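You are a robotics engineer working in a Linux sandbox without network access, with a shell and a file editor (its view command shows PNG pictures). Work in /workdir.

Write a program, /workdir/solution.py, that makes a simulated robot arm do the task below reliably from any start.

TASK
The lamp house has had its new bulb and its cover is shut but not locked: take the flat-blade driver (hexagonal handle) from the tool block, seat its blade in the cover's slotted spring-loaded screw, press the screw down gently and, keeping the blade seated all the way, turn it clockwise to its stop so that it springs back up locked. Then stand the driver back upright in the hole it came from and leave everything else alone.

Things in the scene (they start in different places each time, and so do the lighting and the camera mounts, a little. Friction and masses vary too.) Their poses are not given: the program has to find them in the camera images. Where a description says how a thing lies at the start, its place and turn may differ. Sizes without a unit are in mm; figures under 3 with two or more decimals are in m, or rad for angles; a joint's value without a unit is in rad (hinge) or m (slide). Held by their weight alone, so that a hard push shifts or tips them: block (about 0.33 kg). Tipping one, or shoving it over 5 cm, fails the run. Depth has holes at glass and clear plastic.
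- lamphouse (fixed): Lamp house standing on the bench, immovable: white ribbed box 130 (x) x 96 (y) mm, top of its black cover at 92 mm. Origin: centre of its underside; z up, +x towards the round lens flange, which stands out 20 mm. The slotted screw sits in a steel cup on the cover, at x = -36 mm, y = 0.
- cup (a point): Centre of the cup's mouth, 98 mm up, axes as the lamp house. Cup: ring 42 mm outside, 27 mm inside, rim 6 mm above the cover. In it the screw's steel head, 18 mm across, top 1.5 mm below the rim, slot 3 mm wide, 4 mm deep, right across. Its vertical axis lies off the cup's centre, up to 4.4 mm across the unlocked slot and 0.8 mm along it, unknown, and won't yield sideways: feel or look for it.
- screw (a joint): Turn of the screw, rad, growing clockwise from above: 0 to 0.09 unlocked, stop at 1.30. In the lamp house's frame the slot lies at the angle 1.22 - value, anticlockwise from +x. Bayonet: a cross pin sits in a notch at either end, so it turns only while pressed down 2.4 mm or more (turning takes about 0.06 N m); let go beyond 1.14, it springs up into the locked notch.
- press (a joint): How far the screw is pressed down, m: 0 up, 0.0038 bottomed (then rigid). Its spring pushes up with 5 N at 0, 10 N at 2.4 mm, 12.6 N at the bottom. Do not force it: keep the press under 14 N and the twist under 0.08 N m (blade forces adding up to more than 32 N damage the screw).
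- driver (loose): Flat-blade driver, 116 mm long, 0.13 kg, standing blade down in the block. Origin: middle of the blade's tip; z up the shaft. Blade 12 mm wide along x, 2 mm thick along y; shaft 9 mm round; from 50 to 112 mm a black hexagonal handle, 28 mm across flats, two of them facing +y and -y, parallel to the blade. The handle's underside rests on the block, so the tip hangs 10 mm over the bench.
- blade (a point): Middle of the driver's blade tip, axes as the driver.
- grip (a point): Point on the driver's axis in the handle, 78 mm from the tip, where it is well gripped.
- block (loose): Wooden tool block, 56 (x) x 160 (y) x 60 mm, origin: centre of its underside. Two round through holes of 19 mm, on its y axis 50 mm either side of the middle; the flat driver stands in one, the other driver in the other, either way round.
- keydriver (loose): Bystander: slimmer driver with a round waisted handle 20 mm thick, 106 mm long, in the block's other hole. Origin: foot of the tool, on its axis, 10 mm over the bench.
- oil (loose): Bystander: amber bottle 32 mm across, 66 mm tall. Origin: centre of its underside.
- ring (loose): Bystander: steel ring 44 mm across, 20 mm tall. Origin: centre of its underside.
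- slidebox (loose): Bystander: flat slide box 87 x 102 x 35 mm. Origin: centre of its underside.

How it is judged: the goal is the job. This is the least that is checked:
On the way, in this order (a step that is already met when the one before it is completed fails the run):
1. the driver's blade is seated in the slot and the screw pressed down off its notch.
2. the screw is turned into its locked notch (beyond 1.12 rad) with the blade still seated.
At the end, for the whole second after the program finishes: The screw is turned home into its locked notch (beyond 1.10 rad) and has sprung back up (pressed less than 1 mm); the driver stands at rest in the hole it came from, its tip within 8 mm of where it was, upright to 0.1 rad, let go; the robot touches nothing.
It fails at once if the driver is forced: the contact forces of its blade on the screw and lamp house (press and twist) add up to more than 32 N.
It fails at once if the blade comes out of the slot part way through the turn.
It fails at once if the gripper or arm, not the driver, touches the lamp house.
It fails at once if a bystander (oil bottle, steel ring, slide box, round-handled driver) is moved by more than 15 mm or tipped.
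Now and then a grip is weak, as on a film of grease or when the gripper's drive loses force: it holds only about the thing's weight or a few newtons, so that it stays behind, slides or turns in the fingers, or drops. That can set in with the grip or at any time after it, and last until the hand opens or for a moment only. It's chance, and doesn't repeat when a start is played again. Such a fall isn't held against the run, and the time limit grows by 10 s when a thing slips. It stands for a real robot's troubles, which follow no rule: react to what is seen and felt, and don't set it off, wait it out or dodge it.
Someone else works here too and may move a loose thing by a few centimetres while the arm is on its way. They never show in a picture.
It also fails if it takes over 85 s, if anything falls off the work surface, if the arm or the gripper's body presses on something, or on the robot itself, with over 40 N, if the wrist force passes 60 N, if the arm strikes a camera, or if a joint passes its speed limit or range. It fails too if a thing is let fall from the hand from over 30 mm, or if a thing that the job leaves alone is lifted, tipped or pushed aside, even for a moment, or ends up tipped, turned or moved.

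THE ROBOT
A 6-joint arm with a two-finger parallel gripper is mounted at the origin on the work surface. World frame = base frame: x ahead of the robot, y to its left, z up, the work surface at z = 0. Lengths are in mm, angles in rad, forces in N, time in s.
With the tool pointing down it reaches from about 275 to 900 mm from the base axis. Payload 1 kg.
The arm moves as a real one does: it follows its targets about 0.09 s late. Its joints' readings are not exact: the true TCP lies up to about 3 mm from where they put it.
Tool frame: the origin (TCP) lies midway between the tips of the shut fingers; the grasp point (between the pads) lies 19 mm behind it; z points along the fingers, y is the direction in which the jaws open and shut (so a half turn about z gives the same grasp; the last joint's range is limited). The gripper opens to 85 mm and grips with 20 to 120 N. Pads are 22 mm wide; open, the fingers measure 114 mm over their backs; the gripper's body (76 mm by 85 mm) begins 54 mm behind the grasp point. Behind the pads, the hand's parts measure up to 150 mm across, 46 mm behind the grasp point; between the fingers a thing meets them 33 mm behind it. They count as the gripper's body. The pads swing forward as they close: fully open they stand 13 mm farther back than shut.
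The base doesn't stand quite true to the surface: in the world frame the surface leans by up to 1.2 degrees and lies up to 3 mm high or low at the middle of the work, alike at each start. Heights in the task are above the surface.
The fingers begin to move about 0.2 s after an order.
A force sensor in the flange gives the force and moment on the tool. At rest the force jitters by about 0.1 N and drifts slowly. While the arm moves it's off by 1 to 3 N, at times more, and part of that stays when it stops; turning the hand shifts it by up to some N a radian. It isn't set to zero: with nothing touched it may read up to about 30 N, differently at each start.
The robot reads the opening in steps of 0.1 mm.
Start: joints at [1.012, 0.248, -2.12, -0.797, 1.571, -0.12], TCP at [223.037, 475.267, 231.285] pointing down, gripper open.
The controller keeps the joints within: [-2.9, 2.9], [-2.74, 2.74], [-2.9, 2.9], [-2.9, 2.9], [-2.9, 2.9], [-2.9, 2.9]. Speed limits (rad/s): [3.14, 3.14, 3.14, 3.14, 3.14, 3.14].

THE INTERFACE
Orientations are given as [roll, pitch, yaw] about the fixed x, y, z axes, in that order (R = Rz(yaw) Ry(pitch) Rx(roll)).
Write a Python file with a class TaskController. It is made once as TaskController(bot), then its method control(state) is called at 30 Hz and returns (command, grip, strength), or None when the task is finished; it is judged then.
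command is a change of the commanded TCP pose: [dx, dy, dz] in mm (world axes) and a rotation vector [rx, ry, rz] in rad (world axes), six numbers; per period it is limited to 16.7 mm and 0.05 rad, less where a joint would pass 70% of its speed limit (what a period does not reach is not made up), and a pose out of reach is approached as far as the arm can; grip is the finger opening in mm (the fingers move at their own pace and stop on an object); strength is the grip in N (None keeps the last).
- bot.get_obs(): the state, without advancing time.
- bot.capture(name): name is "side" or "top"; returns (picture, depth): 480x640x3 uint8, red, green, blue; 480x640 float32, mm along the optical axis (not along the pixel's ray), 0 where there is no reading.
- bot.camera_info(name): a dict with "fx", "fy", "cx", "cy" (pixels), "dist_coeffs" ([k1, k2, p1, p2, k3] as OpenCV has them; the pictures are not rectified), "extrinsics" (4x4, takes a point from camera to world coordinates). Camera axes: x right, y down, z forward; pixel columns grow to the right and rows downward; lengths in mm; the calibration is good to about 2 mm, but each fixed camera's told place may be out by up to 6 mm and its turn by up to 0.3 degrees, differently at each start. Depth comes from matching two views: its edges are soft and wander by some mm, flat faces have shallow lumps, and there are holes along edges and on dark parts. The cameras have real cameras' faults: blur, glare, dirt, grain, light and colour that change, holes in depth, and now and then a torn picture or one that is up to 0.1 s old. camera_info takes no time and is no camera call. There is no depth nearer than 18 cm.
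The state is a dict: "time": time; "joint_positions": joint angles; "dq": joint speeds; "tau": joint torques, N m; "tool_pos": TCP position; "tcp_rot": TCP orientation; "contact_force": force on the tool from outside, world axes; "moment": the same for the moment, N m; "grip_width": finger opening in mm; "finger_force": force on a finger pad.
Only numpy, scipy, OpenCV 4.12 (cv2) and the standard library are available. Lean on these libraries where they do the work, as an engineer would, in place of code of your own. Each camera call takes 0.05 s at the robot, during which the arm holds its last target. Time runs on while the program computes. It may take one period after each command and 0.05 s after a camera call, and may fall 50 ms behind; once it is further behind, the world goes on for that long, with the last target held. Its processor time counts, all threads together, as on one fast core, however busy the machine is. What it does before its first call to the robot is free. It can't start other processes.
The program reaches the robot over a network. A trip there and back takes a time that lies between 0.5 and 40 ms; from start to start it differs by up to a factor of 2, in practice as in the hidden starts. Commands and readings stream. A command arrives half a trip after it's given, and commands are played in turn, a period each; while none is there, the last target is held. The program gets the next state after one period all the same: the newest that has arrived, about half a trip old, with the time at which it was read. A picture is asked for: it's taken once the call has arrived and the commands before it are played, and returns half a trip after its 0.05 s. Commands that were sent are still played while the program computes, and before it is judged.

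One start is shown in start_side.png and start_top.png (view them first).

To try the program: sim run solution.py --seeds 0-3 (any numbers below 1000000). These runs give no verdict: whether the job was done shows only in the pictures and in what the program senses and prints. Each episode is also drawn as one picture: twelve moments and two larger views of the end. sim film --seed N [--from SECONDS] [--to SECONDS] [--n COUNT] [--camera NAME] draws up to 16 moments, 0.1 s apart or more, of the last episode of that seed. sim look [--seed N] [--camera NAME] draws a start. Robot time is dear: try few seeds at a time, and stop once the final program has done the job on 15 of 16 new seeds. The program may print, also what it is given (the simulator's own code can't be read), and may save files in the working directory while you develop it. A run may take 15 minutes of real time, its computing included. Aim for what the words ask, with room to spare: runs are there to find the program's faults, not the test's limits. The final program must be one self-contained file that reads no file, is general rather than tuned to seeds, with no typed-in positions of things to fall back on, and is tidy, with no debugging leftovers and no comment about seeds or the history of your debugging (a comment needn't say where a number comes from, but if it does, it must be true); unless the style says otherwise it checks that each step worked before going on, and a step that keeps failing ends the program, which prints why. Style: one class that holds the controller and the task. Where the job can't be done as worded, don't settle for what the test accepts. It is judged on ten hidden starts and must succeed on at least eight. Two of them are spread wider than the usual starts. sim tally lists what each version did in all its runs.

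```bash
cd /workdir; ls -la; sim --help; nproc; python3 -c "import sys; print(sys.version)"
```

View /workdir/start_side.png

View /workdir/start_top.png

```text
total 596
drwxr-xr-x  3 agent agent   4096 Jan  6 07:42 .
drwxr-xr-x 23 root  root    4096 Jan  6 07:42 ..
drwxr-xr-x  2 agent agent   4096 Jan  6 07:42 pics
-rw-r--r--  1 agent agent 254730 Jan  1  1970 start_side.png
-rw-r--r--  1 agent agent 338686 Jan  1  1970 start_top.png
usage: sim [-h] {run,look,film,tally} ...

positional arguments:
  {run,look,film,tally}

options:
  -h, --help            show this help message and exit
4
3.13.15 (main, Aug  5 2026, 12:25:43) [GCC 15.3.0]
```

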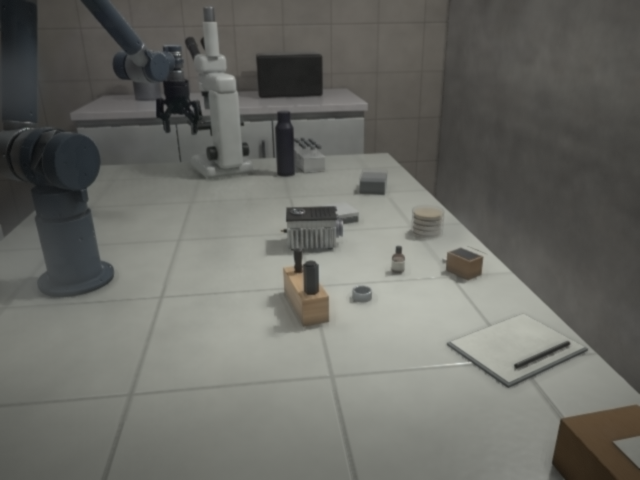

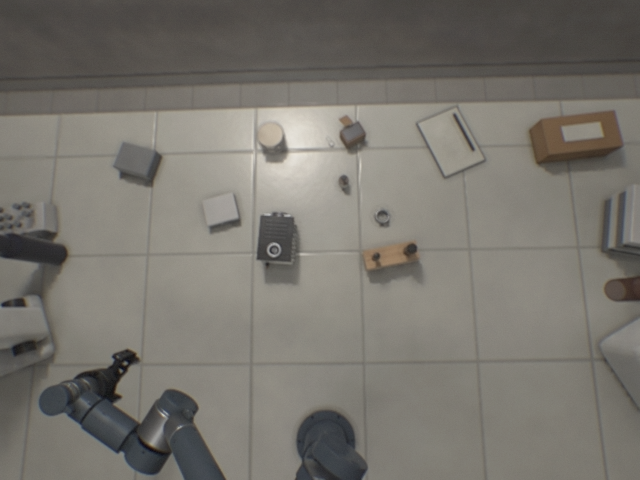

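```bash
cd /workdir; ls -la pics; for c in run look film tally; do sim $c --help; done; sim tally; python3 -c "import cv2, scipy, numpy; print(cv2.__version__, scipy.__version__, numpy.__version__)"; python3 -c "import matplotlib; print(matplotlib.__version__)"
```

```text
total 8
drwxr-xr-x 2 agent agent 4096 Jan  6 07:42 .
drwxr-xr-x 3 agent agent 4096 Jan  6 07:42 ..
usage: sim run [-h] [--seeds SEEDS] [--film] program

positional arguments:
  program

options:
  -h, --help     show this help message and exit
  --seeds SEEDS
  --film
usage: sim look [-h] [--seed SEED] [--camera CAMERA]

options:
  -h, --help       show this help message and exit
  --seed SEED
  --camera CAMERA
usage: sim film [-h] [--seed SEED] [--from START] [--to STOP] [--n N]
                [--camera CAMERA]

options:
  -h, --help       show this help message and exit
  --seed SEED
  --from START
  --to STOP
  --n N
  --camera CAMERA
usage: sim tally [-h] [program]

positional arguments:
  program

options:
  -h, --help  show this help message and exit
no runs yet
4.12.0 1.16.1 2.3.5
Traceback (most recent call last):
  File "<string>", line 1, in <module>
    import matplotlib; print(matplotlib.__version__)
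    ^^^^^^^^^^^^^^^^^
ModuleNotFoundError: No module named 'matplotlib'
```

```bash
cd /workdir; mkdir -p data; cat > cap.py <<'E'
import numpy as np, pickle, time, os
class TaskController:
    def __init__(s, bot):
        s.bot=bot
        d={'obs':bot.get_obs()}
        for n in ('top','side'):
            d[n+'_info']=bot.camera_info(n)
            d[n]=[bot.capture(n) for _ in range(6)]
        d['obs2']=bot.get_obs()
        k=len([f for f in os.listdir('data') if f.startswith('cap')])
        name='data/cap_%d_%d.pkl'%(time.time()*1000%1e9,os.getpid())
        pickle.dump(d,open(name,'wb'))
        print(name,d['obs'],d['obs2']['time'],d['top_info'],d['side_info'])
    def control(s,st): return None
E
sim run cap.py --seeds 0-7; ls data pics
```

```text
seed 0: ran (1.92 s)
  peaks (forces smoothed over 0.04 s; joint_speed as a share of its limit): {'wrist_N': 0.04, 'joint_speed': 0.0}
  printed:
    data/cap_221424378_896.pkl {'time': 0.0, 'joint_positions': array([ 1.01195148,  0.24763386, -2.12013078, -0.79063745,  1.57081801,
           -0.12012197]), 'dq': array([ 0.00081572, -0.0012727 , -0.0024073 , -0.00054158, -0.00284736,
            0.0003327 ]), 'tau': array([-2.12320645e-01, -2.74431566e+01,  1.57645475e+01, -3.57894244e+00,
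           -1.58429835e-02,  2.58626585e-02]), 'tool_pos': array([222.23277578, 474.03927846, 230.07193866]), 'tcp_rot': array([-3.14081247,  0.00628264,  1.13207583]), 'contact_force': array([ 2.90678003,  5.28079322, -8.82580594]), 'moment': array([ 0.12583716, -0.16663996, -0.0569603 ]), 'finger_force': 0.0, 'grip_width': 85.405} 0.6167 {'fx': 391.97, 'fy': 391.51, 'cx': 324.31, 'cy': 243.04, 'dist_coeffs': array([-5.293e-02,  5.821e-02,  7.000e-05,  2.400e-04, -1.911e-02]), 'extrinsics': array([[ 1.09039644e-02, -9.84715557e-01,  1.73828578e-01,
             3.69263373e+02],
           [-9.99939850e-01, -1.09436162e-02,  7.30370841e-04,
            -2.60062768e+01],
           [ 1.18310572e-03, -1.73826086e-01, -9.84775656e-01,
             1.22404024e+03],
           [ 0.00000000e+00,  0.00000000e+00,  0.00000000e+00,
             1.00000000e+00]])} {'fx': 530.62, 'fy': 530.62, 'cx': 319.5, 'cy': 239.5, 'dist_coeffs': array([0., 0., 0., 0., 0.]), 'extrinsics': array([[ 9.92781331e-01, -6.54279615e-02,  1.00520702e-01,
             4.44360183e+02],
           [-1.18033385e-01, -3.84189093e-01,  9.15678361e-01,
            -1.19653236e+03],
           [-2.12920112e-02, -9.20933180e-01, -3.89138443e-01,
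             5.82034506e+02],
           [ 0.00000000e+00,  0.00000000e+00,  0.00000000e+00,
             1.00000000e+00]])}
seed 1: ran (1.91 s)
  peaks (forces smoothed over 0.04 s; joint_speed as a share of its limit): {'wrist_N': 0.04, 'joint_speed': 0.0}
  printed:
    data/cap_221424374_898.pkl {'time': 0.0, 'joint_positions': array([ 1.01196164,  0.24764317, -2.12014494, -0.79064756,  1.57082088,
           -0.1200951 ]), 'dq': array([-0.00119697,  0.00014611, -0.00197803,  0.00054862,  0.00275332,
            0.00287225]), 'tau': array([ -0.19832298, -27.52780043,  15.79649507,  -3.56935643,
             0.05548602,   0.06015312]), 'tool_pos': array([222.22479622, 474.03770442, 230.063039  ]), 'tcp_rot': array([-3.14080819,  0.00629559,  1.13205913]), 'contact_force': array([ 0.70184691, -5.25253519, -2.2817407 ]), 'moment': array([-0.04373751,  0.02969587, -0.06208478]), 'finger_force': 0.0, 'grip_width': 85.405} 0.6083 {'fx': 391.97, 'fy': 391.51, 'cx': 324.31, 'cy': 243.04, 'dist_coeffs': array([-5.293e-02,  5.821e-02,  7.000e-05,  2.400e-04, -1.911e-02]), 'extrinsics': array([[ 1.43353680e-02, -9.83682409e-01,  1.79341615e-01,
             3.68472624e+02],
           [-9.99521308e-01, -1.90154881e-02, -2.44042376e-02,
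            -5.34036465e+00],
           [ 2.74162876e-02, -1.78905922e-01, -9.83484122e-01,
             1.20592241e+03],
           [ 0.00000000e+00,  0.00000000e+00,  0.00000000e+00,
             1.00000000e+00]])} {'fx': 530.62, 'fy': 530.62, 'cx': 319.5, 'cy': 239.5, 'dist_coeffs': array([0., 0., 0., 0., 0.]), 'extrinsics': array([[ 9.95978893e-01, -4.73044683e-02,  7.60810879e-02,
             4.60803147e+02],
           [-8.83008653e-02, -3.74893106e-01,  9.22853247e-01,
            -1.19909990e+03],
           [-1.51328068e-02, -9.25860382e-01, -3.77562647e-01,
             5.77721865e+02],
           [ 0.00000000e+00,  0.00000000e+00,  0.00000000e+00,
             1.00000000e+00]])}
seed 2: ran (1.92 s)
  peaks (forces smoothed over 0.04 s; joint_speed as a share of its limit): {'wrist_N': 0.04, 'joint_speed': 0.0}
  printed:
    data/cap_221423809_897.pkl {'time': 0.0, 'joint_positions': array([ 1.01197531,  0.24764352, -2.12013841, -0.79063839,  1.57080983,
           -0.12008695]), 'dq': array([-0.00155992, -0.00167107,  0.0023582 ,  0.00171987,  0.00134304,
           -0.00180741]), 'tau': array([-2.12088759e-01, -2.75846989e+01,  1.57620250e+01, -3.58022924e+00,
           -9.98591586e-03, -4.64537351e-02]), 'tool_pos': array([222.22093815, 474.0402121 , 230.06390077]), 'tcp_rot': array([-3.14081886,  0.00629988,  1.13206466]), 'contact_force': array([-0.22006852, -1.82214288, -7.63213723]), 'moment': array([ 0.07377588,  0.10100803, -0.02447375]), 'finger_force': 0.0, 'grip_width': 85.405} 0.6167 {'fx': 391.97, 'fy': 391.51, 'cx': 324.31, 'cy': 243.04, 'dist_coeffs': array([-5.293e-02,  5.821e-02,  7.000e-05,  2.400e-04, -1.911e-02]), 'extrinsics': array([[ 2.06385460e-03, -9.84778056e-01,  1.73804261e-01,
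             3.66302044e+02],
           [-9.99540720e-01,  3.22329408e-03,  3.01323798e-02,
            -3.39983363e+01],
           [-3.02339286e-02, -1.73786625e-01, -9.84319114e-01,
             1.20720250e+03],
           [ 0.00000000e+00,  0.00000000e+00,  0.00000000e+00,
             1.00000000e+00]])} {'fx': 530.62, 'fy': 530.62, 'cx': 319.5, 'cy': 239.5, 'dist_coeffs': array([0., 0., 0., 0., 0.]), 'extrinsics': array([[ 9.94889208e-01, -2.18563837e-02,  9.85787139e-02,
             4.45870192e+02],
           [-9.96051817e-02, -3.72563806e-01,  9.22645663e-01,
            -1.18818530e+03],
           [ 1.65611632e-02, -9.27749163e-01, -3.72836718e-01,
             5.85962369e+02],
           [ 0.00000000e+00,  0.00000000e+00,  0.00000000e+00,
             1.00000000e+00]])}
seed 3: ran (1.91 s)
  peaks (forces smoothed over 0.04 s; joint_speed as a share of its limit): {'wrist_N': 0.04, 'joint_speed': 0.0}
  printed:
    data/cap_221424330_901.pkl {'time': 0.0, 'joint_positions': array([ 1.01196546,  0.24764169, -2.12014856, -0.79063955,  1.57083455,
           -0.12010045]), 'dq': array([-0.00203923,  0.00108725,  0.00082588,  0.00229924, -0.0009955 ,
           -0.00112392]), 'tau': array([-2.66114060e-01, -2.76802941e+01,  1.57474830e+01, -3.50781170e+00,
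            2.04740295e-02, -9.21364308e-03]), 'tool_pos': array([222.21854426, 474.03730044, 230.06082023]), 'tcp_rot': array([-3.14079336,  0.00630402,  1.13206831]), 'contact_force': array([2.55890318, 0.13901087, 0.53058515]), 'moment': array([-0.00443757, -0.03396295, -0.00862387]), 'finger_force': 0.0, 'grip_width': 85.405} 0.6083 {'fx': 391.97, 'fy': 391.51, 'cx': 324.31, 'cy': 243.04, 'dist_coeffs': array([-5.293e-02,  5.821e-02,  7.000e-05,  2.400e-04, -1.911e-02]), 'extrinsics': array([[ 1.47717304e-02, -9.90966661e-01,  1.33292432e-01,
             3.95479268e+02],
           [-9.99884052e-01, -1.41467131e-02,  5.63495267e-03,
            -3.74952937e+01],
           [-3.69840044e-03, -1.33360215e-01, -9.91060732e-01,
             1.23987344e+03],
           [ 0.00000000e+00,  0.00000000e+00,  0.00000000e+00,
             1.00000000e+00]])} {'fx': 530.62, 'fy': 530.62, 'cx': 319.5, 'cy': 239.5, 'dist_coeffs': array([0., 0., 0., 0., 0.]), 'extrinsics': array([[ 9.96483396e-01, -2.81266382e-02,  7.89286656e-02,
             4.61716885e+02],
           [-8.36529054e-02, -3.87902850e-01,  9.17896274e-01,
            -1.18602888e+03],
           [ 4.79931791e-03, -9.21271009e-01, -3.88891624e-01,
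             5.74680551e+02],
           [ 0.00000000e+00,  0.00000000e+00,  0.00000000e+00,
             1.00000000e+00]])}
seed 4: ran (1.92 s)
  peaks (forces smoothed over 0.04 s; joint_speed as a share of its limit): {'wrist_N': 0.04, 'joint_speed': 0.0}
  printed:
    data/cap_221435337_3615.pkl {'time': 0.0, 'joint_positions': array([ 1.01196403,  0.2476436 , -2.12014128, -0.7906314 ,  1.570823  ,
           -0.12010115]), 'dq': array([-0.0009578 ,  0.00032225, -0.0003205 , -0.00062941, -0.00176387,
            0.00102503]), 'tau': array([ -0.22334586, -27.63478194,  15.74719386,  -3.55463158,
            -0.06771283,  -0.03527958]), 'tool_pos': array([222.22219428, 474.03679689, 230.06137019]), 'tcp_rot': array([-3.1408045 ,  0.00630816,  1.13206758]), 'contact_force': array([-6.53785119, -0.68262839, -1.899534  ]), 'moment': array([ 0.002837  ,  0.19911107, -0.06152546]), 'finger_force': 0.0, 'grip_width': 85.405} 0.6167 {'fx': 391.97, 'fy': 391.51, 'cx': 324.31, 'cy': 243.04, 'dist_coeffs': array([-5.293e-02,  5.821e-02,  7.000e-05,  2.400e-04, -1.911e-02]), 'extrinsics': array([[-2.70053259e-02, -9.84400786e-01,  1.73855703e-01,
             3.85359074e+02],
           [-9.99626449e-01,  2.73249641e-02, -5.55184189e-04,
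            -3.45026767e+01],
           [-4.20407707e-03, -1.73805752e-01, -9.84770982e-01,
             1.22958449e+03],
           [ 0.00000000e+00,  0.00000000e+00,  0.00000000e+00,
             1.00000000e+00]])} {'fx': 530.62, 'fy': 530.62, 'cx': 319.5, 'cy': 239.5, 'dist_coeffs': array([0., 0., 0., 0., 0.]), 'extrinsics': array([[ 9.90229975e-01, -7.77675192e-02,  1.15744589e-01,
             4.37325390e+02],
           [-1.36973584e-01, -3.86919391e-01,  9.11883558e-01,
            -1.18761885e+03],
           [-2.61310963e-02, -9.18828383e-01, -3.93791274e-01,
             5.76015150e+02],
           [ 0.00000000e+00,  0.00000000e+00,  0.00000000e+00,
             1.00000000e+00]])}
seed 5: ran (1.91 s)
  peaks (forces smoothed over 0.04 s; joint_speed as a share of its limit): {'wrist_N': 0.04, 'joint_speed': 0.0}
  printed:
    data/cap_221435991_3618.pkl {'time': 0.0, 'joint_positions': array([ 1.01196622,  0.24763282, -2.12014392, -0.79065504,  1.57082493,
           -0.12011391]), 'dq': array([ 0.00015117,  0.00270473, -0.00091159, -0.00192798,  0.0004765 ,
            0.00028694]), 'tau': array([ -0.21696104, -27.75308664,  15.68254074,  -3.52488043,
            -0.08503743,   0.03009459]), 'tool_pos': array([222.22336156, 474.04163806, 230.07022349]), 'tcp_rot': array([-3.14080631,  0.00627638,  1.13208251]), 'contact_force': array([ 1.08110894, -6.1649473 , -1.25146843]), 'moment': array([-0.38178537, -0.12177251,  0.25625409]), 'finger_force': 0.0, 'grip_width': 85.405} 0.6083 {'fx': 391.97, 'fy': 391.51, 'cx': 324.31, 'cy': 243.04, 'dist_coeffs': array([-5.293e-02,  5.821e-02,  7.000e-05,  2.400e-04, -1.911e-02]), 'extrinsics': array([[-6.82417609e-03, -9.86318370e-01,  1.64710360e-01,
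             3.72573051e+02],
           [-9.99956907e-01,  5.69409431e-03, -7.33221756e-03,
            -2.62702378e+01],
           [ 6.29402455e-03, -1.64753298e-01, -9.86314725e-01,
             1.23737077e+03],
           [ 0.00000000e+00,  0.00000000e+00,  0.00000000e+00,
             1.00000000e+00]])} {'fx': 530.62, 'fy': 530.62, 'cx': 319.5, 'cy': 239.5, 'dist_coeffs': array([0., 0., 0., 0., 0.]), 'extrinsics': array([[ 9.95467878e-01, -5.51713090e-02,  7.74585761e-02,
             4.50901335e+02],
           [-9.26206564e-02, -3.77757300e-01,  9.21260461e-01,
            -1.19953488e+03],
           [-2.15666030e-02, -9.24259460e-01, -3.81155261e-01,
             5.96091910e+02],
           [ 0.00000000e+00,  0.00000000e+00,  0.00000000e+00,
             1.00000000e+00]])}
seed 6: ran (1.92 s)
  peaks (forces smoothed over 0.04 s; joint_speed as a share of its limit): {'wrist_N': 0.04, 'joint_speed': 0.0}
  printed:
    data/cap_221435935_3621.pkl {'time': 0.0, 'joint_positions': array([ 1.01195056,  0.24763116, -2.12014429, -0.79064391,  1.57080645,
           -0.1200887 ]), 'dq': array([-0.00221312,  0.0021424 ,  0.00072178, -0.00085921, -0.00135296,
            0.00124217]), 'tau': array([ -0.24341776, -27.64159483,  15.7577542 ,  -3.49414112,
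             0.05178979,   0.02890674]), 'tool_pos': array([222.23295864, 474.03373227, 230.06888393]), 'tcp_rot': array([-3.14082363,  0.00628837,  1.13204165]), 'contact_force': array([-2.63020219,  7.12454637,  0.76778978]), 'moment': array([0.186872  , 0.05550461, 0.03581301]), 'finger_force': 0.0, 'grip_width': 85.405} 0.6167 {'fx': 391.97, 'fy': 391.51, 'cx': 324.31, 'cy': 243.04, 'dist_coeffs': array([-5.293e-02,  5.821e-02,  7.000e-05,  2.400e-04, -1.911e-02]), 'extrinsics': array([[-2.29002357e-02, -9.80845163e-01,  1.93438222e-01,
             3.64107544e+02],
           [-9.99714893e-01,  2.11584319e-02, -1.10658644e-02,
            -2.13892340e+01],
           [ 6.76105011e-03, -1.93636482e-01, -9.81050050e-01,
             1.20415567e+03],
           [ 0.00000000e+00,  0.00000000e+00,  0.00000000e+00,
             1.00000000e+00]])} {'fx': 530.62, 'fy': 530.62, 'cx': 319.5, 'cy': 239.5, 'dist_coeffs': array([0., 0., 0., 0., 0.]), 'extrinsics': array([[ 9.93826817e-01, -4.80506044e-02,  9.99969867e-02,
             4.45777689e+02],
           [-1.10775604e-01, -3.80356382e-01,  9.18181784e-01,
            -1.17281771e+03],
           [-6.08469760e-03, -9.23590906e-01, -3.83331207e-01,
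             5.68562002e+02],
           [ 0.00000000e+00,  0.00000000e+00,  0.00000000e+00,
             1.00000000e+00]])}
seed 7: ran (1.91 s)
  peaks (forces smoothed over 0.04 s; joint_speed as a share of its limit): {'wrist_N': 0.04, 'joint_speed': 0.0}
  printed:
    data/cap_221436065_3624.pkl {'time': 0.0, 'joint_positions': array([ 1.01195429,  0.24764394, -2.12014645, -0.79065894,  1.57082308,
           -0.12011062]), 'dq': array([-0.00180032, -0.00025701,  0.00066114,  0.00093187,  0.00199284,
           -0.00134969]), 'tau': array([ -0.22502194, -27.56881855,  15.70543525,  -3.43258238,
            -0.05944587,  -0.08972442]), 'tool_pos': array([222.22883205, 474.03789544, 230.06410518]), 'tcp_rot': array([-3.140807  ,  0.00628628,  1.13206729]), 'contact_force': array([ 1.51647987, -4.98546506,  0.51564533]), 'moment': array([-0.09672222, -0.0369256 , -0.01107982]), 'finger_force': 0.0, 'grip_width': 85.405} 0.6083 {'fx': 391.97, 'fy': 391.51, 'cx': 324.31, 'cy': 243.04, 'dist_coeffs': array([-5.293e-02,  5.821e-02,  7.000e-05,  2.400e-04, -1.911e-02]), 'extrinsics': array([[ 2.93046054e-02, -9.81031669e-01,  1.91619686e-01,
             3.53405939e+02],
           [-9.99509616e-01, -2.66430283e-02,  1.64522783e-02,
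            -2.61314971e+01],
           [-1.10348774e-02, -1.92007846e-01, -9.81331350e-01,
             1.21453359e+03],
           [ 0.00000000e+00,  0.00000000e+00,  0.00000000e+00,
             1.00000000e+00]])} {'fx': 530.62, 'fy': 530.62, 'cx': 319.5, 'cy': 239.5, 'dist_coeffs': array([0., 0., 0., 0., 0.]), 'extrinsics': array([[ 9.92769220e-01, -7.68780267e-02,  9.21902662e-02,
             4.36948814e+02],
           [-1.14701571e-01, -3.81085683e-01,  9.17396998e-01,
            -1.20246263e+03],
           [-3.53952804e-02, -9.21337870e-01, -3.87148166e-01,
             5.75939947e+02],
           [ 0.00000000e+00,  0.00000000e+00,  0.00000000e+00,
             1.00000000e+00]])}
8 run
data:
cap_221423809_897.pkl
cap_221424330_901.pkl
cap_221424374_898.pkl
cap_221424378_896.pkl
cap_221435337_3615.pkl
cap_221435935_3621.pkl
cap_221435991_3618.pkl
cap_221436065_3624.pkl

pics:
```

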